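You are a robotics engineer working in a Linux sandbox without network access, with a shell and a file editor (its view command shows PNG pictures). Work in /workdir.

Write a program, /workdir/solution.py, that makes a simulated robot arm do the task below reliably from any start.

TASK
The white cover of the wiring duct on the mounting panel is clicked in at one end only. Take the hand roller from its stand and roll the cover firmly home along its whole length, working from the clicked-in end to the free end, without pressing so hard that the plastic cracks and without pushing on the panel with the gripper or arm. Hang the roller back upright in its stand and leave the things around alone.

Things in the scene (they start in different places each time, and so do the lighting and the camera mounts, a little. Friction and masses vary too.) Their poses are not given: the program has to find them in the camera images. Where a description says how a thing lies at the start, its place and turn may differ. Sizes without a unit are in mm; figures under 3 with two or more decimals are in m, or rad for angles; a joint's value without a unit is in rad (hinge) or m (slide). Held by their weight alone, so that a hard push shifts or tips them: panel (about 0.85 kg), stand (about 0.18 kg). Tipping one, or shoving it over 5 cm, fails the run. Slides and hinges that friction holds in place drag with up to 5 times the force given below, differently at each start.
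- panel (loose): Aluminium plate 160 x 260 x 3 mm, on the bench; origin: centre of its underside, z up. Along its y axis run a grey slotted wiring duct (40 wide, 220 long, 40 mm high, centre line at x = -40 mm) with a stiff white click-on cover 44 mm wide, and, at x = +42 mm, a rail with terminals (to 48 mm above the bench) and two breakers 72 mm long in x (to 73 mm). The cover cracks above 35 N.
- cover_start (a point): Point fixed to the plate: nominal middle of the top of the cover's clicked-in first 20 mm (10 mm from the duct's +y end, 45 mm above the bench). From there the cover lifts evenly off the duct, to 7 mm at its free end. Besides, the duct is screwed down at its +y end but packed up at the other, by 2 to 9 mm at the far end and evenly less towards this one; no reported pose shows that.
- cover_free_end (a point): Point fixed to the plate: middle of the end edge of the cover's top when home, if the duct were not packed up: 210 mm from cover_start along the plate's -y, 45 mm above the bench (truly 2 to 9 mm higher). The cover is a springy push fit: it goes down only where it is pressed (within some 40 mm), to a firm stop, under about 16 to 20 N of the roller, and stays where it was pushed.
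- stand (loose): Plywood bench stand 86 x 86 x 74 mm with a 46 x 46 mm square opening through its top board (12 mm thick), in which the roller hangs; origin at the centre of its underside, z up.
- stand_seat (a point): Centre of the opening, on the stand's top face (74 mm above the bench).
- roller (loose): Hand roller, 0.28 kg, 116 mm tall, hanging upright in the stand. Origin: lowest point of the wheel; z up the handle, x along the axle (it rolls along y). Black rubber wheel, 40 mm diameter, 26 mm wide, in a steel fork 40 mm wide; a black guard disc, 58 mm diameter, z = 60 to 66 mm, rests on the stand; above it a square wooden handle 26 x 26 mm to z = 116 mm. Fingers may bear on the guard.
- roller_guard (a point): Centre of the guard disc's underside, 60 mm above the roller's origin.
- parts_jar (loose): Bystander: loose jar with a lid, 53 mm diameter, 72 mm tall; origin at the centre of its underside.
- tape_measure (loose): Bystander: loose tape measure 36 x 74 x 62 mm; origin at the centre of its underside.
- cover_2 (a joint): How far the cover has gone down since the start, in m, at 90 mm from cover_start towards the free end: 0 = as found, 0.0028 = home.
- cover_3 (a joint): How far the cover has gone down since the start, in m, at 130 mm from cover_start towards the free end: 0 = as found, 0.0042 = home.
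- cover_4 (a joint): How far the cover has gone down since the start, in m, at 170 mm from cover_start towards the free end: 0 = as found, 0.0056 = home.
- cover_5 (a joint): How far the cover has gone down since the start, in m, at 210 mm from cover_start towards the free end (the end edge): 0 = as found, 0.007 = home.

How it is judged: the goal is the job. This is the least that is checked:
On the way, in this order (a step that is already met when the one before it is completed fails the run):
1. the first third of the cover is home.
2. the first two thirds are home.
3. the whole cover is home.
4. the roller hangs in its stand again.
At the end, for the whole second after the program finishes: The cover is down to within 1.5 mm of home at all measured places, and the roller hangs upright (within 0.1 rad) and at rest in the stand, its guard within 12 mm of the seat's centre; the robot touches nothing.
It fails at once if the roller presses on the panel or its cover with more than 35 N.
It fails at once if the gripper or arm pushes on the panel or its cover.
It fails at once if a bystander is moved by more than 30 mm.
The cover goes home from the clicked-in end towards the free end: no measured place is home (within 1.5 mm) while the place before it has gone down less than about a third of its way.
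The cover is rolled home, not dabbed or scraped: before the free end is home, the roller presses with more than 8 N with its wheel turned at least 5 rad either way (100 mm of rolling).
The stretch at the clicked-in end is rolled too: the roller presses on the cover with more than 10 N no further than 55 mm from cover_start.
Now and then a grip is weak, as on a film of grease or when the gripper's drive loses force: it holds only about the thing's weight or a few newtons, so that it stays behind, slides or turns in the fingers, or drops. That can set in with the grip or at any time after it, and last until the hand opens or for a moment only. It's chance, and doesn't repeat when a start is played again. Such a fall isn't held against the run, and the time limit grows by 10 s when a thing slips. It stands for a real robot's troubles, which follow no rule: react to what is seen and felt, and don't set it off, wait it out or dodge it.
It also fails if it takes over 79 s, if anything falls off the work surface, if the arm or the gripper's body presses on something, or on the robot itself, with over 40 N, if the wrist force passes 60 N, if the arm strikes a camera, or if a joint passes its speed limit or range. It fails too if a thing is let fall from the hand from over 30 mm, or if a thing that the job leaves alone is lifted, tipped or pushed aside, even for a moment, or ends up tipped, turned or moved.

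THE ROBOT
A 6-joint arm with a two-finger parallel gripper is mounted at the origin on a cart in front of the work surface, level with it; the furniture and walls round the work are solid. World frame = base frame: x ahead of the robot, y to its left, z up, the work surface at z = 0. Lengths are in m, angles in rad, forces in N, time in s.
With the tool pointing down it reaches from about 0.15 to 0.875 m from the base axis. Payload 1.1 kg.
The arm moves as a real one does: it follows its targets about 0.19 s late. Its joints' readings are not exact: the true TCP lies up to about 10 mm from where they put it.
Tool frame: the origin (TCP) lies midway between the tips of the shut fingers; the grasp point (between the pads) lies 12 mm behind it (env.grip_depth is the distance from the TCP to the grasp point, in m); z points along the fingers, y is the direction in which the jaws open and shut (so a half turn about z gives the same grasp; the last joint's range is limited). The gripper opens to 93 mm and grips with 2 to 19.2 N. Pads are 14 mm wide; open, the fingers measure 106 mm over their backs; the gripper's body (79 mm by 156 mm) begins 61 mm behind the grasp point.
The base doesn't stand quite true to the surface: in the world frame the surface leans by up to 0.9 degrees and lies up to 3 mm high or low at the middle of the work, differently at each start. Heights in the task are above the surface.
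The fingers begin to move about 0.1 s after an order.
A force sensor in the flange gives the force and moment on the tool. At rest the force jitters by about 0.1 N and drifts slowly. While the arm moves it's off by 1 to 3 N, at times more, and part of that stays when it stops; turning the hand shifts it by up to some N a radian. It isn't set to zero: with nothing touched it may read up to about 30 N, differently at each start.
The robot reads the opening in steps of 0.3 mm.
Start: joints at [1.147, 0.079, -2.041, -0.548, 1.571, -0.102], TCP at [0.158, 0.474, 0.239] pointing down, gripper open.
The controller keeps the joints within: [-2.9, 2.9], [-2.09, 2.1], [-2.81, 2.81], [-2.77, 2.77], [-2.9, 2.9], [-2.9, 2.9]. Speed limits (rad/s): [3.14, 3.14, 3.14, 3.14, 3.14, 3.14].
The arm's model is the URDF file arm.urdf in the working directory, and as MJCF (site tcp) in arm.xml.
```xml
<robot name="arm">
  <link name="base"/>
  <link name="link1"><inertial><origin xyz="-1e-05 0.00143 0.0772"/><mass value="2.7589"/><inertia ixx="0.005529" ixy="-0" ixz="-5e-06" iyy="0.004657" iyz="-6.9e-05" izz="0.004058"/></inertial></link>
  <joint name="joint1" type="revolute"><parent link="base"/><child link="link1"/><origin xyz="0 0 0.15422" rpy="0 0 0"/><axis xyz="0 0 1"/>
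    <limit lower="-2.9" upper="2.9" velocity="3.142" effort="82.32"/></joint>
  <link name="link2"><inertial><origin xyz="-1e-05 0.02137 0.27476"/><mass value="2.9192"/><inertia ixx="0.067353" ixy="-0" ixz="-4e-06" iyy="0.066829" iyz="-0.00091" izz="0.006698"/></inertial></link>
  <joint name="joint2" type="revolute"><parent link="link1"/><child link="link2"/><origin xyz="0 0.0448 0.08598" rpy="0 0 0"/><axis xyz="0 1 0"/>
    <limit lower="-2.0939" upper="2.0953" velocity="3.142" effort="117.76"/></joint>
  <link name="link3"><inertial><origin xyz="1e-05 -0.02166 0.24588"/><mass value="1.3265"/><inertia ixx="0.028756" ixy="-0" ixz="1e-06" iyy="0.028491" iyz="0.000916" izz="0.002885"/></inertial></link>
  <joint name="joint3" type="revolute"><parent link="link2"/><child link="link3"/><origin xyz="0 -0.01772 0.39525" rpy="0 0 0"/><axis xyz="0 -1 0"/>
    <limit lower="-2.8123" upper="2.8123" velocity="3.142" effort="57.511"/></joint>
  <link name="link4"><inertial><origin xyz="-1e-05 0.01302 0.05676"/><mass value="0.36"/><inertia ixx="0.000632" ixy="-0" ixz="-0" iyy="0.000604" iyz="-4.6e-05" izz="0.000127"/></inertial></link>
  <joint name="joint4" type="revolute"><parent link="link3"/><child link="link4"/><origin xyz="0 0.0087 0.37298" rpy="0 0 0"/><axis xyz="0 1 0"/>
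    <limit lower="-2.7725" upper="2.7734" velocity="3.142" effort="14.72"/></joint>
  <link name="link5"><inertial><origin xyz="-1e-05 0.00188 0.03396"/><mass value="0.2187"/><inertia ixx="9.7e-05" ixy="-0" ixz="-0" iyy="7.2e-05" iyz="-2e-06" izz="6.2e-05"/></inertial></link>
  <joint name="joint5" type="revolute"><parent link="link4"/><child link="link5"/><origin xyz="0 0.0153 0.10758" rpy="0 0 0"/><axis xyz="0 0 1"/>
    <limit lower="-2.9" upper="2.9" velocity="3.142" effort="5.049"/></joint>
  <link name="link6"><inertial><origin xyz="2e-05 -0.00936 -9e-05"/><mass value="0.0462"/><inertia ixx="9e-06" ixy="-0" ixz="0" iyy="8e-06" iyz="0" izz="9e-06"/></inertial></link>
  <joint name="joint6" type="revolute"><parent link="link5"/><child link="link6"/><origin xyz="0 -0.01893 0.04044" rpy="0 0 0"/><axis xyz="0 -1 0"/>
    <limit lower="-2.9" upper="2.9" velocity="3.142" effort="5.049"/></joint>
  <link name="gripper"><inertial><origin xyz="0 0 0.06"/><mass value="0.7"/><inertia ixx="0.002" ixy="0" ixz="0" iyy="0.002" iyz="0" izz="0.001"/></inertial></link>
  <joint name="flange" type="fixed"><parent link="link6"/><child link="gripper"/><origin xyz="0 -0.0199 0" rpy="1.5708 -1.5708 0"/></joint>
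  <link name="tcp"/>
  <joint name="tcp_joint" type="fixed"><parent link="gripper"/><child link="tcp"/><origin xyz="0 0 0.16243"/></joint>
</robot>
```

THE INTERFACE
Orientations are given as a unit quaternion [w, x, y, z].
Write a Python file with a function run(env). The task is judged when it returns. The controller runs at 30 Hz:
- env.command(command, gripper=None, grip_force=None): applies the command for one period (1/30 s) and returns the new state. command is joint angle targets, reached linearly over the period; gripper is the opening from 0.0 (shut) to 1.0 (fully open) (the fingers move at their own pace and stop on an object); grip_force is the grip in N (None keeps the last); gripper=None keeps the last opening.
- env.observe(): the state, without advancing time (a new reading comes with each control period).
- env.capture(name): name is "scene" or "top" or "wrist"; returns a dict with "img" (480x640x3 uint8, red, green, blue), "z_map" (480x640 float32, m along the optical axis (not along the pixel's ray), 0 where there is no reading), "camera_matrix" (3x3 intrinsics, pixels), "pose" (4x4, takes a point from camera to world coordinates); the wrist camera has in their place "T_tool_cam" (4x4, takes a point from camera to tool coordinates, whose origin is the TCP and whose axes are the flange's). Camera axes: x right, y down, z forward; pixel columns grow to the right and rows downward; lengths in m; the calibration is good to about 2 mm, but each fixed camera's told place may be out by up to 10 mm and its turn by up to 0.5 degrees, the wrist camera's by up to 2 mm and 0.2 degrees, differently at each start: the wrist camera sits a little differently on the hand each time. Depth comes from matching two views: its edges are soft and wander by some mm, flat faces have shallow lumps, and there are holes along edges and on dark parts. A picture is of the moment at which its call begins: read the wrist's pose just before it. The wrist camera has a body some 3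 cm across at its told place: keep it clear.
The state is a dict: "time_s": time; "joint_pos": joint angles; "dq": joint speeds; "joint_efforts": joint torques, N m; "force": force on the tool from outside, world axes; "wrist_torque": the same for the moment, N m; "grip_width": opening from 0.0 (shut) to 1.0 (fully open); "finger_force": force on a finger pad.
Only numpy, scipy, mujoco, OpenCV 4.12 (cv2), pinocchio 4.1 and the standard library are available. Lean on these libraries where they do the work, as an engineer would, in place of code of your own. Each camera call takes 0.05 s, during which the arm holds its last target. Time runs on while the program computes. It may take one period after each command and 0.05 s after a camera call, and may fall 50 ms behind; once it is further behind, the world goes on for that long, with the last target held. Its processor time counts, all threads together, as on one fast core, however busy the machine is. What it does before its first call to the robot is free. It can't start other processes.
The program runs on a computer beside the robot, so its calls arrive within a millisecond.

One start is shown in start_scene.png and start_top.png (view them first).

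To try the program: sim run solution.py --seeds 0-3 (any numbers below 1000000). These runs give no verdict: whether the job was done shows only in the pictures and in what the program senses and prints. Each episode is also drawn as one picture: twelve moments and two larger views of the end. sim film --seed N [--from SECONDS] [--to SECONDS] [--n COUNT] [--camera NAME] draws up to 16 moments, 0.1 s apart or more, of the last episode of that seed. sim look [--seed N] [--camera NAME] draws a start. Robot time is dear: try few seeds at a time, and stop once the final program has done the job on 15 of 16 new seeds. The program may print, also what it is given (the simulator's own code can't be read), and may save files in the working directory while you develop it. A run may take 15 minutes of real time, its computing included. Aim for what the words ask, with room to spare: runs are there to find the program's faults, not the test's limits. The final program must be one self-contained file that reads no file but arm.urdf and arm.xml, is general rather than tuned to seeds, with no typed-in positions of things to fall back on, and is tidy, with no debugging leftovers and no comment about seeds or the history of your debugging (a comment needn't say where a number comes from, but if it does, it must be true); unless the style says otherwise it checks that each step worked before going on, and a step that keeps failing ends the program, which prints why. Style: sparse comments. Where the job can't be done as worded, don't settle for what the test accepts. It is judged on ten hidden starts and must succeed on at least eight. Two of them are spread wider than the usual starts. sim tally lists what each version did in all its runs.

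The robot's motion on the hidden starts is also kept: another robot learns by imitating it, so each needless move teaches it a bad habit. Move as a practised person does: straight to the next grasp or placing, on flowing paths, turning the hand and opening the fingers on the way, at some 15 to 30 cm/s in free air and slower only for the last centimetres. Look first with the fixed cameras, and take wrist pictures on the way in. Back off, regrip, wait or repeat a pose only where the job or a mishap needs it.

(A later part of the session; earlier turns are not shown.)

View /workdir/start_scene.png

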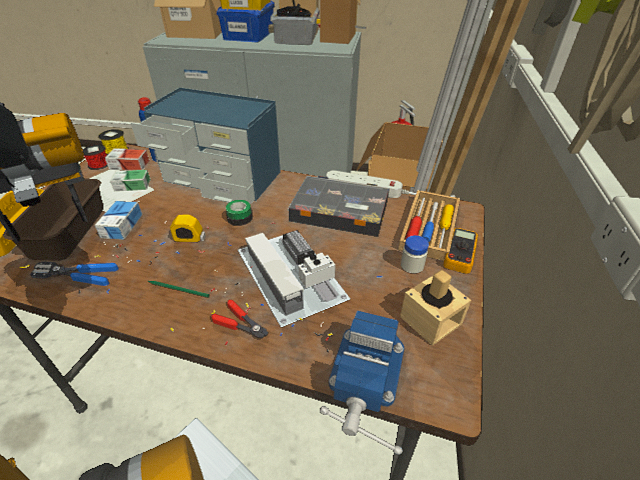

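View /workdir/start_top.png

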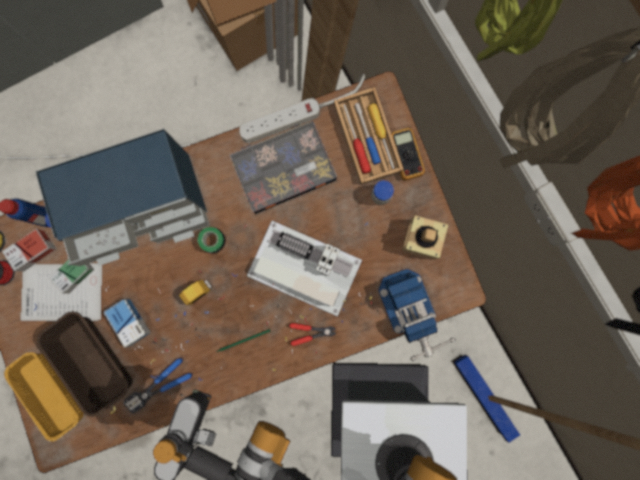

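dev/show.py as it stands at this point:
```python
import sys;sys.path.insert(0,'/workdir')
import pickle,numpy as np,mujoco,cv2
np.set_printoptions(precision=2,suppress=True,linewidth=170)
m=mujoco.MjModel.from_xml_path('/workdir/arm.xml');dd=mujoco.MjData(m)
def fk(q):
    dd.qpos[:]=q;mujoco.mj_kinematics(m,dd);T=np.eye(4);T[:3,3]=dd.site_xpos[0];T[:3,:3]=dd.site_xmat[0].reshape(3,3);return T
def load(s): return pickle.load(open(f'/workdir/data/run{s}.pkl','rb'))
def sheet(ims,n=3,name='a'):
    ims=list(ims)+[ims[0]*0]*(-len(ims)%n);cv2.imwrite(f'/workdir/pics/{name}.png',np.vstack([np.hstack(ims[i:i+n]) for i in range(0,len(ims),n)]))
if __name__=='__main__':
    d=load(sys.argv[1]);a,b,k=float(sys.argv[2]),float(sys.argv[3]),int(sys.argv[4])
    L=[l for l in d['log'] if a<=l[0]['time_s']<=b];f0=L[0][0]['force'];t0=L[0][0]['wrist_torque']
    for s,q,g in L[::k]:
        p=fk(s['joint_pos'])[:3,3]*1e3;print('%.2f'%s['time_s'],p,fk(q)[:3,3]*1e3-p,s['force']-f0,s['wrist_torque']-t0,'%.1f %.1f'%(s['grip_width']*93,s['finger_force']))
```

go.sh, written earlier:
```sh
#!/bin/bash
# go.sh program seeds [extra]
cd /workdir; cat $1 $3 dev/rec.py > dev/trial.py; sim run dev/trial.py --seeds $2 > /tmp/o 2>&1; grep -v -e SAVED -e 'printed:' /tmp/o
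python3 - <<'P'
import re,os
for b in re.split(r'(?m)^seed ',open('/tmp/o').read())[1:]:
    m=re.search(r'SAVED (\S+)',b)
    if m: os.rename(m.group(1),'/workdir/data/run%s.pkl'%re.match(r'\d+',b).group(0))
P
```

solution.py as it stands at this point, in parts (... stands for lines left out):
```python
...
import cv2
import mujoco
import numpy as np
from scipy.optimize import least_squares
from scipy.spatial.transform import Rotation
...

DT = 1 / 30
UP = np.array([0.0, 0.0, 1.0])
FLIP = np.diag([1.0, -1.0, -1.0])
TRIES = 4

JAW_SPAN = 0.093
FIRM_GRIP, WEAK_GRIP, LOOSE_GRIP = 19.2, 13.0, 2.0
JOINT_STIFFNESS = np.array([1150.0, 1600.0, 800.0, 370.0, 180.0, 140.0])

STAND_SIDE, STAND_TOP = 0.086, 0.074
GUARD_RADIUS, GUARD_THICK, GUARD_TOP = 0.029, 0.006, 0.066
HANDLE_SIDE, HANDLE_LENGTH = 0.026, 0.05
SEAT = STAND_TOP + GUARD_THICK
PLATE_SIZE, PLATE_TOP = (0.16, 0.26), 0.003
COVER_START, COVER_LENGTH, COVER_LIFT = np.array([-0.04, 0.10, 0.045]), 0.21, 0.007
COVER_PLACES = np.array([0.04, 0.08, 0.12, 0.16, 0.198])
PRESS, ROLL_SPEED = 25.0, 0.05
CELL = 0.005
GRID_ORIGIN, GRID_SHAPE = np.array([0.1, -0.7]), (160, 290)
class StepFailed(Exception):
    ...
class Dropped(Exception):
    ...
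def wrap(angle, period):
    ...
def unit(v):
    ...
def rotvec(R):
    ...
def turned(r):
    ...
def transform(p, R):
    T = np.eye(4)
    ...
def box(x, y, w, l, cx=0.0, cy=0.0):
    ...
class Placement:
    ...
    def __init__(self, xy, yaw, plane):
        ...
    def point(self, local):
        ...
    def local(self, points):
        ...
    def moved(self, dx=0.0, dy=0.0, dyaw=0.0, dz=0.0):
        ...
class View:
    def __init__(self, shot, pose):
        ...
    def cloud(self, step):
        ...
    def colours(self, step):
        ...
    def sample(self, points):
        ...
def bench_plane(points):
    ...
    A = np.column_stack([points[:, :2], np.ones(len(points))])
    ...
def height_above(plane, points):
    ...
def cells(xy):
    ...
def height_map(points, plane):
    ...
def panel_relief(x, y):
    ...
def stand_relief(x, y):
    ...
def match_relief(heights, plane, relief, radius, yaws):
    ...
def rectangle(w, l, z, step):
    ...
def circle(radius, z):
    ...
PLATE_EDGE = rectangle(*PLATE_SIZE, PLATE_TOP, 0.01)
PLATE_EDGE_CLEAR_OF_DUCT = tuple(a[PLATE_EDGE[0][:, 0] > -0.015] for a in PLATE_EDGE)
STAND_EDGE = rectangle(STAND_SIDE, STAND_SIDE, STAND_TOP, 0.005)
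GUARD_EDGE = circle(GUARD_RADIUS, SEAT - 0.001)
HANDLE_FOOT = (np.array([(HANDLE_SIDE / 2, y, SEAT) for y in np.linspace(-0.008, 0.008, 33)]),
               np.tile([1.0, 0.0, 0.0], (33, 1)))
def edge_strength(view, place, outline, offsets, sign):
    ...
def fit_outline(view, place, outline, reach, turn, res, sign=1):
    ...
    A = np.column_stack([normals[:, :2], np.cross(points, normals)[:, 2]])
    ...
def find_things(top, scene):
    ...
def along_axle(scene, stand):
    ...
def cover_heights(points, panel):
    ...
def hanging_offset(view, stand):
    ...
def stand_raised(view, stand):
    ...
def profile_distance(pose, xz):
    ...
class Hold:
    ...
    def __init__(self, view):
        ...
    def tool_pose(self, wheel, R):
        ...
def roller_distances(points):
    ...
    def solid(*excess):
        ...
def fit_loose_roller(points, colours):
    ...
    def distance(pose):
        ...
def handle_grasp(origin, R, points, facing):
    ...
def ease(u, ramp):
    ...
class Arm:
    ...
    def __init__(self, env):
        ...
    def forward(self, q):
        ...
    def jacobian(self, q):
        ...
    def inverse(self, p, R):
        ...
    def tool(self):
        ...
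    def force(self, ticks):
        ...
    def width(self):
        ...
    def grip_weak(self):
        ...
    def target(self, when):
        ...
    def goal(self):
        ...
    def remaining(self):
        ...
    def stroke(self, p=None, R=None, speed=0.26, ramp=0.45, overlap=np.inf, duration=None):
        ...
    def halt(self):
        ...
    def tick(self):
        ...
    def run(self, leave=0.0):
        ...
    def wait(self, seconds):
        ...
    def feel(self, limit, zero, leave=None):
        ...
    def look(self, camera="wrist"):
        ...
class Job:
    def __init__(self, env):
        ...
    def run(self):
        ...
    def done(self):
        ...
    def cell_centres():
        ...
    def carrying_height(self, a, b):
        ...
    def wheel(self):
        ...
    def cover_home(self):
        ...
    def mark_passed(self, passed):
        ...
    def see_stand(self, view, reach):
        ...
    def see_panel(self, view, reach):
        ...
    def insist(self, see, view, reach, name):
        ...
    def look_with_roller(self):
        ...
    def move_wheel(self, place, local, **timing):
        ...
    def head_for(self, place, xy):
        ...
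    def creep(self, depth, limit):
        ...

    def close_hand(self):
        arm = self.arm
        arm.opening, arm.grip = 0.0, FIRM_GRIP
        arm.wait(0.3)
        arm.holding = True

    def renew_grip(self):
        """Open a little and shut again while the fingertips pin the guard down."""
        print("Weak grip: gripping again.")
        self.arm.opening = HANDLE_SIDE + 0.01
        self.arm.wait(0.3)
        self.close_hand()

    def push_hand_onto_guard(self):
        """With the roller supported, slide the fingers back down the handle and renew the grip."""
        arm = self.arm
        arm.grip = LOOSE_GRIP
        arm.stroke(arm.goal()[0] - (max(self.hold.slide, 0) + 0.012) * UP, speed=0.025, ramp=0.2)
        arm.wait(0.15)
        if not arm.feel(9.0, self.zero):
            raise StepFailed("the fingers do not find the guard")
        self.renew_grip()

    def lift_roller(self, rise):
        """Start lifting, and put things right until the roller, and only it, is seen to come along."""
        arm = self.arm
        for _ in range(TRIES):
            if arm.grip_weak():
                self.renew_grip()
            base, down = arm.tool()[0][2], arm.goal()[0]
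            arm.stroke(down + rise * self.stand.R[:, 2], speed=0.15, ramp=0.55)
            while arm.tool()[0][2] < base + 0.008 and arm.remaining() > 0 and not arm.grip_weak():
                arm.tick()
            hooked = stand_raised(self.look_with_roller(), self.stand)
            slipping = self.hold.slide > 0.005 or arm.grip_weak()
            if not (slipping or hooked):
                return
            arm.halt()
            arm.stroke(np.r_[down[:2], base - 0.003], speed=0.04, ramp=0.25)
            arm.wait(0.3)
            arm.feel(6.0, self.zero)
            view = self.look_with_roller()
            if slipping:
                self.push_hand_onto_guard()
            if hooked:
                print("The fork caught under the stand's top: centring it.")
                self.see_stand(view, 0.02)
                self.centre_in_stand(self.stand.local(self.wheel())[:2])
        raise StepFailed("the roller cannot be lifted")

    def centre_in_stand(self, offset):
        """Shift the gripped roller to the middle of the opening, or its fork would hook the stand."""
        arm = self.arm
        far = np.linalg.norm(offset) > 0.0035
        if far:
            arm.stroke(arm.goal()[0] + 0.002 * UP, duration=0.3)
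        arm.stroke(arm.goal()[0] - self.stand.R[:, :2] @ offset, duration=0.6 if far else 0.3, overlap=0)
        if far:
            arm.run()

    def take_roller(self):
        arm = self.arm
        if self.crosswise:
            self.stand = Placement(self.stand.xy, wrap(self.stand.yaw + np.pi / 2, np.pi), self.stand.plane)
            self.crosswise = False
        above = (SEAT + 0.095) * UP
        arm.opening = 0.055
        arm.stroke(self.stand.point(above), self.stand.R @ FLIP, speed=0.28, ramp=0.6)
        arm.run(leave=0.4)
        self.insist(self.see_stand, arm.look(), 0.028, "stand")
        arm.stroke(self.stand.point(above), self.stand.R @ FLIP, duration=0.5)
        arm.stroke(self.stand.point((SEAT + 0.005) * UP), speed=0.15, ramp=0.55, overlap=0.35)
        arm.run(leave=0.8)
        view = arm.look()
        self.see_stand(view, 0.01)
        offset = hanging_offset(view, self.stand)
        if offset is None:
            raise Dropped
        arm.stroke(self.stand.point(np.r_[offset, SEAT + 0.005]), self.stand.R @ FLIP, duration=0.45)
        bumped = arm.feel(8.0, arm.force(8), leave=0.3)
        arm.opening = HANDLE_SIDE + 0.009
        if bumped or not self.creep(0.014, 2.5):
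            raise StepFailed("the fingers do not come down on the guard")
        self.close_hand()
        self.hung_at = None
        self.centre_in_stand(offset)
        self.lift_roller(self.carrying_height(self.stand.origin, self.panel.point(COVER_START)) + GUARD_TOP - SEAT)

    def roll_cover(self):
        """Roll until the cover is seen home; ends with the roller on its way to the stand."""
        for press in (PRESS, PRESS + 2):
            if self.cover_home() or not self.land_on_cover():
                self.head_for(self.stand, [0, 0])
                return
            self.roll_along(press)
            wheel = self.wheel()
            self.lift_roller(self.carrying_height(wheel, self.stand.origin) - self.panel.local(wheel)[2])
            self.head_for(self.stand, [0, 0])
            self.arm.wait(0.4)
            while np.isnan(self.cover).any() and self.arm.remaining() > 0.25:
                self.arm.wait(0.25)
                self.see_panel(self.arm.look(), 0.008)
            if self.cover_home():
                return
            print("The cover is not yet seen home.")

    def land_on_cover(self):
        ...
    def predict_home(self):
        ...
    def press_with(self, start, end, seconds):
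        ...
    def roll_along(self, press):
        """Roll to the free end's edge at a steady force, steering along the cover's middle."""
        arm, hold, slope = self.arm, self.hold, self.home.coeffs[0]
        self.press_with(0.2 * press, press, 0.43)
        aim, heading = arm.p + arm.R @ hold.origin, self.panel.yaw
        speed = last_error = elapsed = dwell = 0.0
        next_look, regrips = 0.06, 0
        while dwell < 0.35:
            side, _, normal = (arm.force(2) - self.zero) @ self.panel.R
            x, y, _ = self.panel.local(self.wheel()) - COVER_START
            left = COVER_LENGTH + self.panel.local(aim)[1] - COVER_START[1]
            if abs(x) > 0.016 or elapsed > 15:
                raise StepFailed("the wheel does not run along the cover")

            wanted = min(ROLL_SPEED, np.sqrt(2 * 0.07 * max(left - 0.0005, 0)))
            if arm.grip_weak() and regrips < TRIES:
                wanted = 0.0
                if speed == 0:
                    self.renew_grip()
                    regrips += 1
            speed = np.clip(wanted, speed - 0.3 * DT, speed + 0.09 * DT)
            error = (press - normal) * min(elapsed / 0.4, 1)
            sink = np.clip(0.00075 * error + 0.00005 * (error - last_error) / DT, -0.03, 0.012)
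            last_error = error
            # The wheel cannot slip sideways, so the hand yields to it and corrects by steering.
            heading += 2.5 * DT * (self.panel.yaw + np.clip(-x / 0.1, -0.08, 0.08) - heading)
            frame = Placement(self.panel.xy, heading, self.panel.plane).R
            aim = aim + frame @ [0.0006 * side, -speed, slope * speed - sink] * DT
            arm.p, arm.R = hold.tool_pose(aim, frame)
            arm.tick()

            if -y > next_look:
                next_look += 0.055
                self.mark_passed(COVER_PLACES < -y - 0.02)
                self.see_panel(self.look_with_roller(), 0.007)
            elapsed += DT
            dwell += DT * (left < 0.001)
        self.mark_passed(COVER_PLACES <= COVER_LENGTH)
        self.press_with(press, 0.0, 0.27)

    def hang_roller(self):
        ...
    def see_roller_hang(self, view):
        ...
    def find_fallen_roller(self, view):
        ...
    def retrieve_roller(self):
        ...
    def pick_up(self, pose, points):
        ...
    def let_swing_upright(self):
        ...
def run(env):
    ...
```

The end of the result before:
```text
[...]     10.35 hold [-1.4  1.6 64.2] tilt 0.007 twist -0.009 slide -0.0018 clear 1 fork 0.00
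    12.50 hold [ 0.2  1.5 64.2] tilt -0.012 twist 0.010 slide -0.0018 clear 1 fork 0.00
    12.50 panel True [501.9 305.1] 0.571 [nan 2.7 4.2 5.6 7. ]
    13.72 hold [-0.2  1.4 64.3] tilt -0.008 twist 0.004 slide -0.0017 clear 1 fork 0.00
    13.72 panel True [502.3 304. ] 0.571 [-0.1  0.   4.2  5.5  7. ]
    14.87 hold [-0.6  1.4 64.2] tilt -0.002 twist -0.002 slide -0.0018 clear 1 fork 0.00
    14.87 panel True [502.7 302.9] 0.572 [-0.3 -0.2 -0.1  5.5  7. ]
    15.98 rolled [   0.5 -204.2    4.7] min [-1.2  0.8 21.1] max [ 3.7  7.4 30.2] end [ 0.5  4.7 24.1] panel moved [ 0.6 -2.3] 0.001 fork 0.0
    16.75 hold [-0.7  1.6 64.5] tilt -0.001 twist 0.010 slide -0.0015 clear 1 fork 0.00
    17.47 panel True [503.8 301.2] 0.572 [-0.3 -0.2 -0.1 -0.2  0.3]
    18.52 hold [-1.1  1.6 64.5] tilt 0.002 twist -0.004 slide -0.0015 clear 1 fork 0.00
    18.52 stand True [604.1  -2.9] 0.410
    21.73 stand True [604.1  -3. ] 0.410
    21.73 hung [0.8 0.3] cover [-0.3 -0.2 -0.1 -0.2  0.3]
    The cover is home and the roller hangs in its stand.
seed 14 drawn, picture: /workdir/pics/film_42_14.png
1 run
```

```bash
cd /workdir/dev; python3 show.py 12 10.9 12.2 4;echo; python3 show.py 12 14.8 17.6 2; echo; python3 show.py 11 14.9 17.9 2; echo;  python3 show.py 13 5.6 9.6 3; cd ..; sim film --seed 12 --from 15 --to 17.6 --n 12 --camera wrist
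```

```text
10.93 [448.87 355.65 116.47] [ -5.41 -15.69  -9.44] [0. 0. 0.] [0. 0. 0.] 26.3 24.0
11.06 [449.62 349.2  116.65] [ -5.34 -15.76  -9.32] [ 0.72  0.57 -0.05] [ 0.02  0.06 -0.02] 26.3 24.0
11.19 [449.99 343.72 116.92] [ -4.87 -16.8   -9.47] [ 0.5   2.47 -2.28] [ 0.71  0.05 -0.02] 26.3 22.9
11.32 [451.17 336.61 117.11] [ -5.22 -16.2   -9.49] [-0.89 -0.36  1.29] [-0.16  0.21 -0.02] 26.3 23.3
11.46 [452.12 329.3  117.02] [ -5.45 -15.43  -8.96] [-0.76  0.08  0.46] [-0.02  0.18 -0.06] 26.3 17.4
11.59 [452.86 322.72 117.2 ] [ -5.45 -15.37  -8.82] [-0.46  0.48  1.31] [-0.04  0.17 -0.05] 26.3 17.4
11.78 [453.73 314.77 117.42] [ -5.64 -13.91  -8.77] [-0.51  0.46  0.11] [ 0.    0.17 -0.04] 26.3 17.4
11.91 [453.96 310.25 117.68] [ -5.11 -15.91  -8.85] [-0.06  4.63 -2.11] [ 0.77  0.12 -0.  ] 26.3 16.6
12.04 [454.59 304.39 117.83] [ -4.9  -16.56  -8.94] [ 0.03  3.33 -1.96] [ 0.8   0.16 -0.02] 26.3 16.1
12.18 [455.75 297.34 118.02] [ -5.25 -16.02  -8.94] [-1.19  0.71  0.86] [ 0.04  0.29 -0.01] 26.3 16.6

14.81 [469.81 180.6  121.17] [-6.66 -7.59 -7.94] [0. 0. 0.] [0. 0. 0.] 26.3 15.7
14.88 [470.04 179.22 121.21] [-6.9  -6.21 -7.92] [-0.78 -0.91  0.45] [-0.3  -0.02  0.01] 26.3 15.7
14.94 [470.2  178.34 121.26] [-7.09 -5.35 -7.91] [-0.31 -1.94  0.26] [-0.42 -0.02  0.01] 26.3 15.8
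15.01 [470.29 177.73 121.28] [-7.21 -4.74 -7.9 ] [-0.44 -2.33  0.1 ] [-0.54 -0.05  0.01] 26.3 15.7
15.07 [470.34 177.3  121.3 ] [-7.3  -4.31 -7.87] [-0.32 -2.86 -0.13] [-0.66 -0.09 -0.  ] 26.3 15.7
15.14 [470.38 176.99 121.31] [-7.08 -3.95 -7.61] [-0.11 -3.05 -0.26] [-0.75 -0.09  0.01] 26.3 15.6
15.21 [470.4  176.77 121.32] [-4.08 -2.94 -4.2 ] [ 0.09 -3.37 -0.79] [-0.83 -0.14  0.01] 26.3 15.5
15.28 [470.4  176.56 121.38] [-0.2  -1.73  0.22] [-0.   -3.63 -3.48] [-0.89 -0.19  0.  ] 26.3 14.8
15.34 [470.35 176.29 121.53] [ 1.14 -1.12  1.58] [ 0.68 -3.99 -9.9 ] [-0.98 -0.29 -0.03] 26.3 13.4
15.41 [470.37 176.07 121.71] [ 1.12 -0.89  1.48] [  0.79  -4.16 -15.35] [-1.06 -0.32 -0.01] 26.3 11.9
15.53 [470.44 175.95 121.88] [ 1.04 -0.78  1.49] [  0.72  -4.26 -18.83] [-1.09 -0.27 -0.  ] 26.3 10.5
15.59 [470.45 175.89 121.94] [ 1.04 -0.72  0.91] [  0.75  -3.97 -20.12] [-1.09 -0.28 -0.01] 26.3 10.1
15.66 [470.5  175.72 121.96] [ 0.98 -0.55 -0.38] [  0.55  -4.45 -19.92] [-1.1  -0.26 -0.02] 26.3 9.8
15.72 [470.67 175.55 122.03] [ 0.81 -0.38 -1.71] [  0.31  -4.43 -21.27] [-1.1  -0.19 -0.01] 26.3 8.9
15.79 [471.   175.46 122.09] [ 0.48 -0.29 -2.84] [ -0.34  -4.08 -21.78] [-1.13 -0.05 -0.01] 26.3 8.0
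15.86 [471.74 175.52 122.01] [-0.25 -0.35 -3.34] [ -1.23  -4.69 -18.57] [-1.16  0.   -0.02] 26.6 5.7
15.97 [472.87 175.61 121.87] [-1.38 -0.44 -0.13] [ -1.8   -5.1  -13.14] [-1.25  0.11 -0.02] 26.3 6.4
16.04 [472.93 175.59 121.9 ] [-1.44 -0.42 -1.98] [ -1.8   -5.03 -13.79] [-1.24  0.09 -0.02] 26.3 6.2
16.11 [472.94 175.57 121.9 ] [-1.45 -0.4  -0.  ] [ -1.67  -4.82 -13.82] [-1.24  0.09  0.01] 26.3 6.2
16.18 [472.93 175.57 121.89] [-1.44 -0.4  -0.  ] [ -2.    -5.28 -13.43] [-1.24  0.08 -0.02] 26.3 6.2
16.24 [472.84 175.5  121.98] [-1.35 -0.33 -0.08] [ -0.42  -4.89 -15.8 ] [-1.19 -0.16 -0.01] 26.6 3.7
16.31 [472.55 175.49 121.99] [-1.06 -0.32 -0.1 ] [  0.03  -4.26 -17.39] [-1.01 -0.19 -0.02] 27.6 2.7
16.38 [472.11 174.95 121.57] [-0.62  0.22  0.32] [  0.85  -6.03 -20.59] [-1.31 -0.28 -0.04] 33.7 0.9
16.44 [471.74 175.24 121.32] [-0.26 -0.07  0.57] [  1.2   -3.68 -22.62] [-0.98 -0.38 -0.03] 35.3 0.1
16.51 [471.64 175.23 121.25] [-0.15 -0.06  0.64] [  1.05  -3.66 -22.39] [-0.99 -0.36 -0.02] 32.4 0.0
16.57 [471.62 175.21 121.25] [-0.13 -0.04  0.64] [  0.94  -3.77 -22.77] [-1.02 -0.37 -0.03] 17.5 0.0
16.64 [471.62 175.21 121.39] [-0.13 -0.04  0.72] [  0.97  -3.95 -22.63] [-1.01 -0.36 -0.02] 4.5 0.0
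16.71 [471.63 175.21 121.6 ] [-0.14 -0.04  1.96] [  0.98  -4.63 -22.46] [-1.01 -0.38 -0.03] 5.6 0.0
16.77 [471.5  175.16 121.92] [-0.01  0.01  5.29] [  0.99  -4.3  -22.45] [-0.99 -0.35 -0.04] 20.7 0.0
16.84 [471.04 175.02 122.75] [ 0.46  0.15 10.8 ] [  1.16  -4.4  -22.89] [-1.02 -0.37 -0.03] 39.3 0.0
16.91 [470.24 174.81 124.82] [ 1.28  0.37 17.73] [  1.08  -4.21 -23.25] [-1.01 -0.33 -0.04] 58.4 0.0
16.98 [470.2  174.8  129.55] [ 1.34  0.39 23.98] [  0.24  -4.59 -23.31] [-1.02 -0.35 -0.02] 67.2 0.0
17.04 [470.6  174.9  136.95] [ 0.96  0.29 28.49] [  1.58  -5.66 -23.39] [-1.01 -0.35 -0.03] 69.3 0.0
17.11 [470.88 174.98 146.18] [ 0.69  0.22 31.21] [  1.02  -4.35 -23.67] [-1.04 -0.36 -0.03] 69.9 0.0
17.18 [471.11 175.04 156.73] [ 0.48  0.17 31.76] [  1.61  -4.64 -23.66] [-1.05 -0.35 -0.05] 69.9 0.0
17.24 [471.35 175.1  167.97] [ 0.25  0.11 29.7 ] [  0.98  -3.03 -22.67] [-1.04 -0.36 -0.03] 69.9 0.0
17.31 [471.56 175.15 179.05] [ 0.06  0.06 25.21] [  1.03  -3.56 -23.63] [-1.04 -0.37 -0.02] 69.9 0.0
17.38 [471.7  175.19 189.04] [-0.08  0.02 19.09] [  1.13  -3.68 -22.3 ] [-1.02 -0.34 -0.05] 69.9 0.0
17.44 [471.74 175.2  197.16] [-0.12  0.01 12.57] [  0.55  -4.43 -22.39] [-1.02 -0.35 -0.01] 69.9 0.0
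17.51 [471.73 175.17 202.95] [-0.11  0.04  7.05] [  0.92  -4.51 -22.92] [-1.01 -0.34 -0.02] 69.9 0.0
17.57 [471.67 175.14 206.38] [-0.04  0.07  3.62] [  1.48  -4.26 -22.85] [-1.   -0.35 -0.04] 69.9 0.0

14.92 [422.64 173.96 115.52] [-1.03 -2.29 -0.67] [0. 0. 0.] [0. 0. 0.] 26.6 10.6
14.98 [422.6  173.71 115.67] [ 0.26 -1.68  0.51] [-0.17 -0.46 -5.55] [-0.14 -0.01 -0.  ] 26.6 7.9
15.05 [422.6  173.42 115.85] [ 0.26 -1.39  0.42] [ -0.3   -1.41 -10.45] [-0.27 -0.01 -0.01] 26.6 5.4
15.12 [422.64 173.28 115.98] [ 0.22 -1.25  0.83] [ -0.4   -1.34 -12.91] [-0.31  0.01 -0.01] 26.8 4.4
15.18 [422.67 173.2  116.09] [ 0.15 -1.16  2.13] [ -0.48  -1.53 -15.6 ] [-0.33  0.02 -0.01] 26.8 3.7
15.25 [422.51 173.05 116.22] [ 0.27 -0.99  4.55] [  0.13  -1.45 -18.68] [-0.35 -0.06 -0.03] 26.8 2.9
15.32 [421.79 172.66 116.5 ] [ 0.92 -0.58  8.06] [  0.38  -1.68 -20.96] [-0.35 -0.06 -0.02] 26.8 0.0
15.38 [421.32 172.33 117.97] [ 1.31 -0.22 11.57] [ -0.31  -1.54 -21.85] [-0.35 -0.06 -0.01] 26.8 0.0
15.45 [421.35 172.08 121.03] [ 1.17  0.07 14.44] [ -0.26  -3.01 -22.8 ] [-0.4  -0.04 -0.01] 26.8 0.4
15.52 [421.6  172.02 125.45] [ 0.81  0.17 16.5 ] [ -0.71  -1.89 -23.26] [-0.41 -0.06 -0.02] 26.8 0.5
15.63 [422.27 172.14 135.05] [0.15 0.04 6.62] [  1.34  -1.87 -22.33] [-0.41 -0.04 -0.03] 26.8 0.8
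15.70 [422.55 172.22 138.78] [-0.11 -0.05  0.69] [  0.1   -2.22 -22.44] [-0.39 -0.05 -0.02] 26.8 0.8
15.77 [422.58 172.21 140.16] [-0.1  -0.06 -3.2 ] [  0.17  -3.02 -22.86] [-0.4  -0.04 -0.05] 26.8 0.8
15.83 [422.62 172.18 140.09] [-0.09 -0.04 -5.81] [  0.1   -2.88 -22.24] [-0.41 -0.04 -0.02] 26.8 1.0
15.90 [423.54 172.31 139.71] [-0.97 -0.18 -8.09] [ -0.88  -3.82 -18.52] [-0.65  0.07 -0.02] 26.8 2.7
16.02 [424.9  172.31 136.98] [-2.31 -0.18  2.31] [  0.39  -2.98 -19.7 ] [-0.6  -0.04 -0.03] 28.2 2.2
16.08 [422.8  171.77 133.61] [-0.21  0.35  4.72] [  0.26  -2.38 -24.04] [-0.59 -0.08 -0.03] 29.2 2.1
16.15 [421.94 171.62 133.72] [0.65 0.51 2.67] [  0.75  -2.74 -23.18] [-0.54 -0.11 -0.01] 29.2 2.0
16.22 [421.69 171.68 134.63] [0.9  0.44 0.1 ] [  0.56  -2.56 -23.55] [-0.46 -0.09 -0.02] 29.2 1.9
16.28 [421.7  171.7  134.83] [ 0.89  0.42 -1.77] [  0.56  -2.94 -23.77] [-0.47 -0.09 -0.01] 29.0 1.9
16.35 [422.16 171.84 135.07] [ 0.43  0.28 -3.68] [  0.99  -2.48 -22.78] [-0.43 -0.09 -0.02] 29.0 1.9
16.42 [422.84 172.01 134.7 ] [-0.25  0.12 -4.98] [ -0.16  -2.15 -23.14] [-0.52 -0.07 -0.02] 29.2 2.1
16.48 [423.4  172.14 133.66] [-0.81 -0.02 -5.61] [ -0.43  -3.22 -22.48] [-0.61 -0.06 -0.03] 29.5 2.2
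16.55 [423.35 172.13 131.89] [-0.76 -0.   -5.5 ] [  0.22  -3.6  -22.79] [-0.62 -0.06 -0.01] 29.8 2.2
16.62 [423.05 172.05 129.85] [-0.46  0.08 -5.13] [ -0.31  -2.58 -23.24] [-0.61 -0.06 -0.02] 30.3 2.2
16.68 [422.87 171.99 127.92] [-0.28  0.13 -4.87] [  0.11  -3.14 -22.82] [-0.62 -0.07 -0.01] 30.6 2.2
16.75 [422.76 171.98 126.11] [-0.18  0.14 -4.73] [ -0.29  -2.95 -23.41] [-0.54 -0.07 -0.  ] 30.8 1.9
16.82 [422.7  171.97 124.35] [-0.11  0.16 -4.63] [ -0.33  -2.86 -23.71] [-0.54 -0.08 -0.01] 30.8 1.9
16.88 [422.67 171.94 122.63] [-0.08  0.18 -4.59] [  0.5   -2.14 -23.33] [-0.58 -0.08 -0.02] 30.8 1.9
16.95 [422.64 171.94 120.94] [-0.05  0.18 -4.57] [ -0.07  -2.92 -23.71] [-0.57 -0.08 -0.02] 30.8 1.9
17.02 [422.63 171.94 119.26] [-0.04  0.19 -4.55] [  0.35  -3.41 -23.56] [-0.56 -0.09 -0.01] 30.8 1.9
17.08 [422.63 171.94 117.6 ] [-0.04  0.19 -4.55] [ -0.2   -3.17 -23.72] [-0.57 -0.09 -0.01] 30.8 1.9
17.15 [422.64 171.94 115.95] [-0.05  0.18 -4.57] [  0.21  -3.64 -23.46] [-0.56 -0.05 -0.02] 30.8 1.9
17.22 [422.66 171.95 114.3 ] [-0.07  0.18 -4.59] [ -0.02  -3.8  -23.18] [-0.54 -0.08 -0.01] 31.1 1.9
17.28 [422.67 171.95 112.64] [-0.08  0.18 -4.6 ] [ -0.48  -3.33 -23.34] [-0.55 -0.08 -0.01] 31.1 1.9
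17.35 [422.67 171.96 110.99] [-0.08  0.17 -4.61] [ -0.2   -3.19 -23.69] [-0.56 -0.07 -0.  ] 31.1 1.9
17.42 [422.65 172.04 109.32] [-0.06  0.09 -4.57] [  0.51  -3.45 -23.51] [-0.55 -0.06 -0.01] 31.1 1.9
17.48 [422.62 172.09 107.66] [-0.03  0.03 -4.01] [  0.27  -3.07 -23.75] [-0.56 -0.08 -0.02] 31.1 1.9
17.55 [422.58 172.12 106.07] [ 0.01  0.   -2.72] [  1.14  -3.07 -23.7 ] [-0.55 -0.07 -0.01] 31.1 1.9
17.62 [422.52 172.11 104.78] [ 0.08  0.01 -1.43] [  1.49  -2.74 -23.96] [-0.56 -0.08 -0.01] 31.1 1.9
17.68 [422.5  172.12 104.  ] [ 0.1   0.01 -0.65] [  1.39  -3.47 -23.78] [-0.55 -0.06 -0.02] 31.1 1.9
17.75 [422.55 172.12 103.66] [ 0.05  0.01 -0.32] [  0.96  -2.97 -23.32] [-0.55 -0.09 -0.01] 31.1 1.9
17.82 [422.6  172.13 103.55] [-0.  -0.  -0.2] [  1.04  -2.91 -23.54] [-0.56 -0.06 -0.01] 31.1 1.9

5.62 [644.12 -22.33  92.49] [ 1.46  0.74 21.57] [0. 0. 0.] [0. 0. 0.] 26.8 0.0
5.78 [644.88 -22.34 108.84] [0.68 0.72 9.75] [ 1.36 -0.12 -0.77] [-0.01 -0.01 -0.01] 26.8 0.0
5.88 [645.71 -22.43 116.07] [-0.13  0.83 -0.88] [ 0.32 -0.36  0.85] [-0.05  0.01 -0.02] 26.8 0.1
5.97 [645.64 -22.28 116.78] [-0.05  0.7  -5.58] [ 0.04 -0.7   0.36] [-0.13 -0.06 -0.02] 26.8 0.3
6.08 [646.2  -22.33 115.82] [-0.59  0.78 -8.62] [-0.52 -1.28  1.87] [-0.24  0.12 -0.03] 26.8 0.7
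6.17 [646.8  -22.37 112.59] [-1.18  0.83 -9.39] [ 0.12 -1.28  2.88] [-0.32  0.07 -0.03] 26.8 0.8
6.28 [646.43 -22.19 107.88] [-0.79  0.67 -8.68] [ 0.58 -1.49  3.34] [-0.33  0.05 -0.02] 26.8 0.8
6.38 [646.03 -21.91 103.17] [-0.37  0.42 -7.97] [ 0.59 -2.22  2.81] [-0.27  0.05 -0.01] 26.8 0.7
6.47 [645.85 -21.7   98.83] [-0.17  0.22 -7.64] [ 0.51 -2.12  1.68] [-0.31  0.05 -0.01] 26.8 0.7
6.58 [645.78 -21.59  94.7 ] [-0.08  0.13 -7.51] [ 0.64 -2.36  2.22] [-0.27  0.06 -0.01] 26.8 0.7
6.67 [645.75 -21.52  90.64] [-0.04  0.09 -7.02] [-0.06 -2.11  1.61] [-0.29  0.04 -0.01] 26.8 0.7
6.78 [645.69 -21.48  86.75] [ 0.02  0.05 -4.64] [ 0.13 -2.36  1.64] [-0.28  0.04 -0.01] 26.8 0.7
6.88 [646.25 -21.38  84.96] [-0.53 -0.05 -2.93] [-4.77 -1.49 10.38] [-0.14  0.83  0.01] 26.8 5.3
7.03 [646.82 -21.26  84.95] [-1.1  -0.16 -0.97] [-3.85 -1.88 10.94] [-0.18  0.78  0.01] 26.8 5.7
7.12 [646.82 -21.27  84.96] [-1.11 -0.16 -0.  ] [-4.04 -1.9  11.  ] [-0.17  0.78  0.  ] 26.8 5.7
7.22 [646.8  -21.25  84.95] [-1.09 -0.18  0.  ] [-3.24 -1.73 10.87] [-0.14  0.63  0.01] 26.8 5.2
7.33 [646.75 -21.24  85.  ] [-1.04 -0.18 -0.04] [ 0.3  -2.05  7.9 ] [-0.19  0.05  0.02] 26.8 3.8
7.42 [646.82 -20.11  85.02] [-1.11 -1.32 -0.06] [0.65 2.69 8.04] [ 0.55 -0.07 -0.01] 31.3 3.6
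7.53 [646.72 -20.07  85.02] [-1.02 -1.36 -0.06] [ 1.02 -4.22  8.06] [-0.57 -0.06  0.02] 32.1 3.2
7.62 [646.66 -20.46  85.  ] [-0.95 -0.97 -0.05] [ 0.18 -2.55  8.01] [-0.33  0.07 -0.  ] 26.0 20.9
7.72 [646.66 -20.38  85.  ] [-0.95 -1.05 -0.03] [ 0.53 -2.17  7.67] [-0.27  0.03 -0.02] 26.0 10.3
7.88 [646.61 -20.37  85.02] [-0.9  -1.06  0.34] [ 0.96 -2.03  6.75] [-0.3  -0.08 -0.02] 26.0 7.1
7.97 [646.52 -20.36  85.02] [-0.81 -1.07 -0.5 ] [ 0.78 -2.35  6.4 ] [-0.3  -0.08 -0.02] 26.0 7.3
8.07 [646.52 -20.36  85.02] [-0.8  -1.06 -1.79] [ 0.91 -2.21  6.14] [-0.3  -0.06 -0.03] 26.0 7.4
8.18 [646.55 -20.37  85.02] [-0.83 -1.06 -2.77] [-0.31 -2.29  5.79] [-0.27  0.14 -0.03] 26.0 7.3
8.32 [647.15 -20.42  84.98] [-1.44 -1.    0.01] [-2.98 -1.36 10.83] [-0.2   0.61 -0.02] 26.0 6.2
8.43 [647.15 -20.42  84.97] [-1.44 -1.   -2.05] [-3.17 -1.28 10.68] [-0.19  0.64 -0.05] 26.0 6.3
8.53 [647.14 -20.42  84.97] [-1.43 -1.01  0.01] [-2.24 -1.47 10.84] [-0.21  0.52 -0.03] 26.0 6.2
8.62 [647.12 -20.4   85.  ] [-1.41 -1.03 -0.02] [ 0.94 -1.65  7.78] [-0.23 -0.08 -0.01] 26.0 3.7
8.72 [647.08 -20.38  85.03] [-1.37 -1.05 -0.05] [ 3.   -1.84  6.18] [-0.28 -0.39 -0.  ] 26.0 2.8
8.82 [647.   -18.96  85.04] [-1.29 -2.47 -0.07] [1.57 2.84 6.69] [ 0.52 -0.14 -0.01] 33.5 3.1
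8.93 [646.77 -20.3   85.02] [-1.07 -1.12 -0.05] [-1.4  -7.18  7.35] [-0.93  0.15 -0.02] 25.8 12.9
9.03 [646.79 -20.18  85.02] [-1.08 -1.24 -0.04] [ 0.34 -2.22  7.48] [-0.33  0.09 -0.  ] 25.8 23.7
9.12 [646.79 -20.19  85.02] [-1.07 -1.24  0.07] [ 0.26 -2.28  7.57] [-0.31  0.08 -0.02] 25.8 23.8
9.22 [646.77 -20.18  85.03] [-1.07 -1.26  1.75] [ 2.49 -2.12  5.07] [-0.34 -0.29 -0.01] 25.8 23.6
9.32 [646.24 -19.91  85.06] [-0.56 -1.55  6.82] [ 2.08 -1.46  1.73] [-0.13 -0.34 -0.  ] 25.8 23.5
9.43 [644.11 -19.59  85.49] [ 1.53 -1.93 15.64] [ 0.32 -0.31 -3.34] [-0.02  0.02  0.01] 25.8 23.2
9.53 [642.94 -19.79  90.47] [ 2.64 -1.79 23.54] [ 0.94 -1.47 -3.08] [-0.03  0.02  0.  ] 25.8 23.2
picture: /workdir/pics/part_0_12.png
```

```bash
cd /workdir; python3 - <<'E'
s=open('solution.py').read()
def rep(a,b):
    global s
    assert s.count(a)==1,(s.count(a),a); s=s.replace(a,b)
def between(a,b,new):
    global s
    i=s.index(a);j=s.index(b,i);s=s[:i]+new+s[j:]
rep("19.2, 13.0, 2.0","19.2, 13.0, 3.5")
between("    def renew_grip","    def centre_in_stand",'''    def renew_grip(self):
        """With the roller supported, slide the fingers down onto the guard, open a little and shut again."""
        print("Weak grip: gripping again.")
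        arm = self.arm
        for grip in (FIRM_GRIP, LOOSE_GRIP):
            self.look_with_roller()
            if grip == LOOSE_GRIP and self.hold.slide < 0.003:
                break
            arm.grip = grip
            arm.stroke(arm.goal()[0] - (max(self.hold.slide, 0) + 0.01) * UP, speed=0.02, ramp=0.2)
            arm.wait(0.15)
            if not arm.feel(11.0, self.zero):
                raise StepFailed("the fingers do not find the guard")
        arm.opening = HANDLE_SIDE + 0.01
        arm.wait(0.3)
        self.close_hand()

    def lift_roller(self, rise, safe_spot):
        """Start lifting; unless the roller, and only it, comes along, go down at safe_spot and mend that."""
        arm = self.arm
        for _ in range(TRIES):
            base, hooked = arm.tool()[0][2], False
            if not arm.grip_weak():
                arm.stroke(arm.goal()[0] + rise * self.stand.R[:, 2], speed=0.15, ramp=0.55)
                while arm.tool()[0][2] < base + 0.008 and arm.remaining() > 0 and not arm.grip_weak():
                    arm.tick()
                hooked = stand_raised(self.look_with_roller(), self.stand)
                if self.hold.slide < 0.005 and not (arm.grip_weak() or hooked):
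                    return
            arm.halt()
            arm.stroke(np.r_[safe_spot[:2], base], speed=0.04, ramp=0.25)
            arm.feel(12.0, self.zero)
            if hooked:
                print("The fork caught under the stand's top: centring it.")
                self.see_stand(self.look_with_roller(), 0.02)
                self.centre_in_stand(self.stand.local(self.wheel())[:2])
            else:
                self.renew_grip()
            safe_spot = arm.goal()[0]
        raise StepFailed("the roller cannot be lifted")

''')
rep('''        self.lift_roller(self.carrying_height(self.stand.origin, self.panel.point(COVER_START)) + GUARD_TOP - SEAT)
''','''        level = self.carrying_height(self.stand.origin, self.panel.point(COVER_START))
        self.lift_roller(level + GUARD_TOP - SEAT, arm.goal()[0])
''')
rep('''            self.lift_roller(self.carrying_height(wheel, self.stand.origin) - self.panel.local(wheel)[2])
''','''            rise = self.carrying_height(wheel, self.stand.origin) - self.panel.local(wheel)[2]
            self.lift_roller(rise, self.arm.goal()[0] + 0.025 * self.panel.R[:, 1])
''')
rep('''            self.look_with_roller()
            self.push_hand_onto_guard()
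''','''            self.renew_grip()
''')
between("            if arm.grip_weak() and regrips","            speed = np.clip","")
rep("next_look, regrips = 0.06, 0","next_look = 0.06")
rep("left = COVER_LENGTH + self","left = COVER_LENGTH + 0.001 + self")
rep("max(left - 0.0005, 0)","max(left, 0)")
rep("dwell += DT * (left < 0.001)","dwell += DT * (left < 0.0005)")
open('solution.py','w').write(s)
E
(cd dev; python3 show.py 14 10.3 16 4 | cut -c1-90 | awk '{print $1,$0}' | grep -o '^[0-9.]* \|\] \[[^]]*\] \[[^]]*\]' | paste - - | head -0; python3 - <<'E'
from show import *
for k in (11,12,13,14):
    L=load(k)['log'];F=np.array([l[0]['force'][2] for l in L]);i=np.argmax(F>F[100]+17);z=F[i-40:i-25].mean() if k!=14 else F[i-90:i-75].mean()
    print(k,(np.convolve(F[i-4:i+160]-z,np.ones(4)/4,'valid')[::4]).round().astype(int))
E
)
echo "MODE='grease';DELAY=9.6;LAST=99" > dev/m.py; dev/go.sh solution.py 11 "dev/verb.py dev/dbg.py dev/m.py dev/inj.py" | tail -n +14
echo "MODE='weak';DELAY=6.5;LAST=99" > dev/m.py; dev/go.sh solution.py 12 "dev/verb.py dev/dbg.py dev/m.py dev/inj.py" | tail -n +14
echo "MODE='grease';DELAY=0.3;LAST=0.75" > dev/m.py; dev/go.sh solution.py 15 "dev/verb.py dev/dbg.py dev/m.py dev/inj.py"
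```

```text
11 [17 22 25 27 26 26 24 24 24 25 23 27 26 26 25 23 23 28 27 26 24 23 24 27 27 25 23 23 24 27 27 24 23 25 26 26 26 26 27 26 20]
12 [17 22 24 27 28 27 25 25 26 25 24 26 26 26 25 24 24 26 26 26 25 24 25 27 26 25 24 25 25 27 26 25 24 25 25 25 26 26 26 24 15]
13 [19 22 24 28 28 24 23 24 25 26 26 26 25 26 25 25 25 26 25 25 25 26 26 26 25 26 26 26 26 25 25 27 26 26 24 23 22 22 24 23 15]
14 [16 22 26 28 30 26 25 25 25 26 26 26 26 25 26 26 26 26 25 26 26 27 26 26 22 21 24 25 26 26 24 26 27 26 26 25 25 25 24 24 18]
    13.53 hold [-1.3  1.9 65.7] tilt 0.009 twist 0.006 slide -0.0003 clear 1 fork 0.00
    13.53 panel True [465.7 279. ] -0.019 [-0.3 -0.3 -0.1  5.6  6.8]
    INJECT grease 14.2417
    14.74 rolled [ 2.00e-01 -2.13e+02  1.20e+00] min [-1.6 -3.9 21.9] max [ 2.6  7.3 29.9] end [-0.2 -3.9 25.9] panel moved [ 0.8 -3.4] -0.000 fork 0.0
    15.41 hold [-4.2  2.3 71.4] tilt 0.034 twist -0.019 slide 0.0054 clear 1 fork 0.00
    Weak grip: gripping again.
    15.89 hold [-8.4  3.7 81.5] tilt 0.071 twist -0.013 slide 0.0157 clear 1 fork 0.00
    Stopped: the fingers do not find the guard.
seed 11 drawn, picture: /workdir/pics/film_43_11.png
1 run
    12.76 panel True [500.  289.2] 0.118 [-0.2 -0.1  4.1  5.5  7. ]
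    13.91 hold [ 0.7  1.  64.1] tilt -0.008 twist -0.003 slide -0.0019 clear 1 fork 0.00
    13.91 panel True [500.2 288.3] 0.118 [-0.4 -0.5 -0.4  5.5  7. ]
    15.09 rolled [   0.7 -210.9    3.5] min [-1.3 -1.9 23.2] max [ 1.5  6.7 28.4] end [-0.1 -1.9 25.1] panel moved [ 0.8 -2.3] 0.000 fork 0.0
    15.39 hold [ 0.6  0.7 64.3] tilt -0.005 twist -0.031 slide -0.0017 clear 1 fork 0.00
    Weak grip: gripping again.
    16.54 hold [-2.1  0.6 64.1] tilt 0.025 twist -0.035 slide -0.0019 clear 1 fork 0.00
    16.93 hold [-3.   1.  64.1] tilt 0.044 twist -0.026 slide -0.0018 clear 1 fork 0.00
    18.11 hold [ 0.1  0.6 64.4] tilt -0.020 twist 0.007 slide -0.0016 clear 1 fork 0.00
    18.82 panel True [500.5 288.3] 0.118 [-0.4 -0.5 -0.4 -0.   0.3]
    20.14 hold [ 1.2  0.9 64.4] tilt -0.032 twist 0.001 slide -0.0016 clear 1 fork 0.00
    20.14 stand True [619.2 -46.8] 0.069
    23.36 stand True [619.1 -46.7] 0.068
    23.36 hung [-0.1 -0.1] cover [-0.4 -0.5 -0.4 -0.   0.3]
    The cover is home and the roller hangs in its stand.
seed 12 drawn, picture: /workdir/pics/film_44_12.png
1 run
seed 15: ran (4.21 s, 0.21 s of it while the program computed)
  peaks (forces smoothed over 0.04 s; joint_speed as a share of its limit): {'wrist_N': 0.64, 'joint_speed': 0.24}
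     2.44 stand False [423.2   1.9] -1.159
     2.86 stand False [423.2   1.9] -1.159
    Stopped: the wrist camera does not find the stand.
seed 15 drawn, picture: /workdir/pics/film_45_15.png
1 run
```

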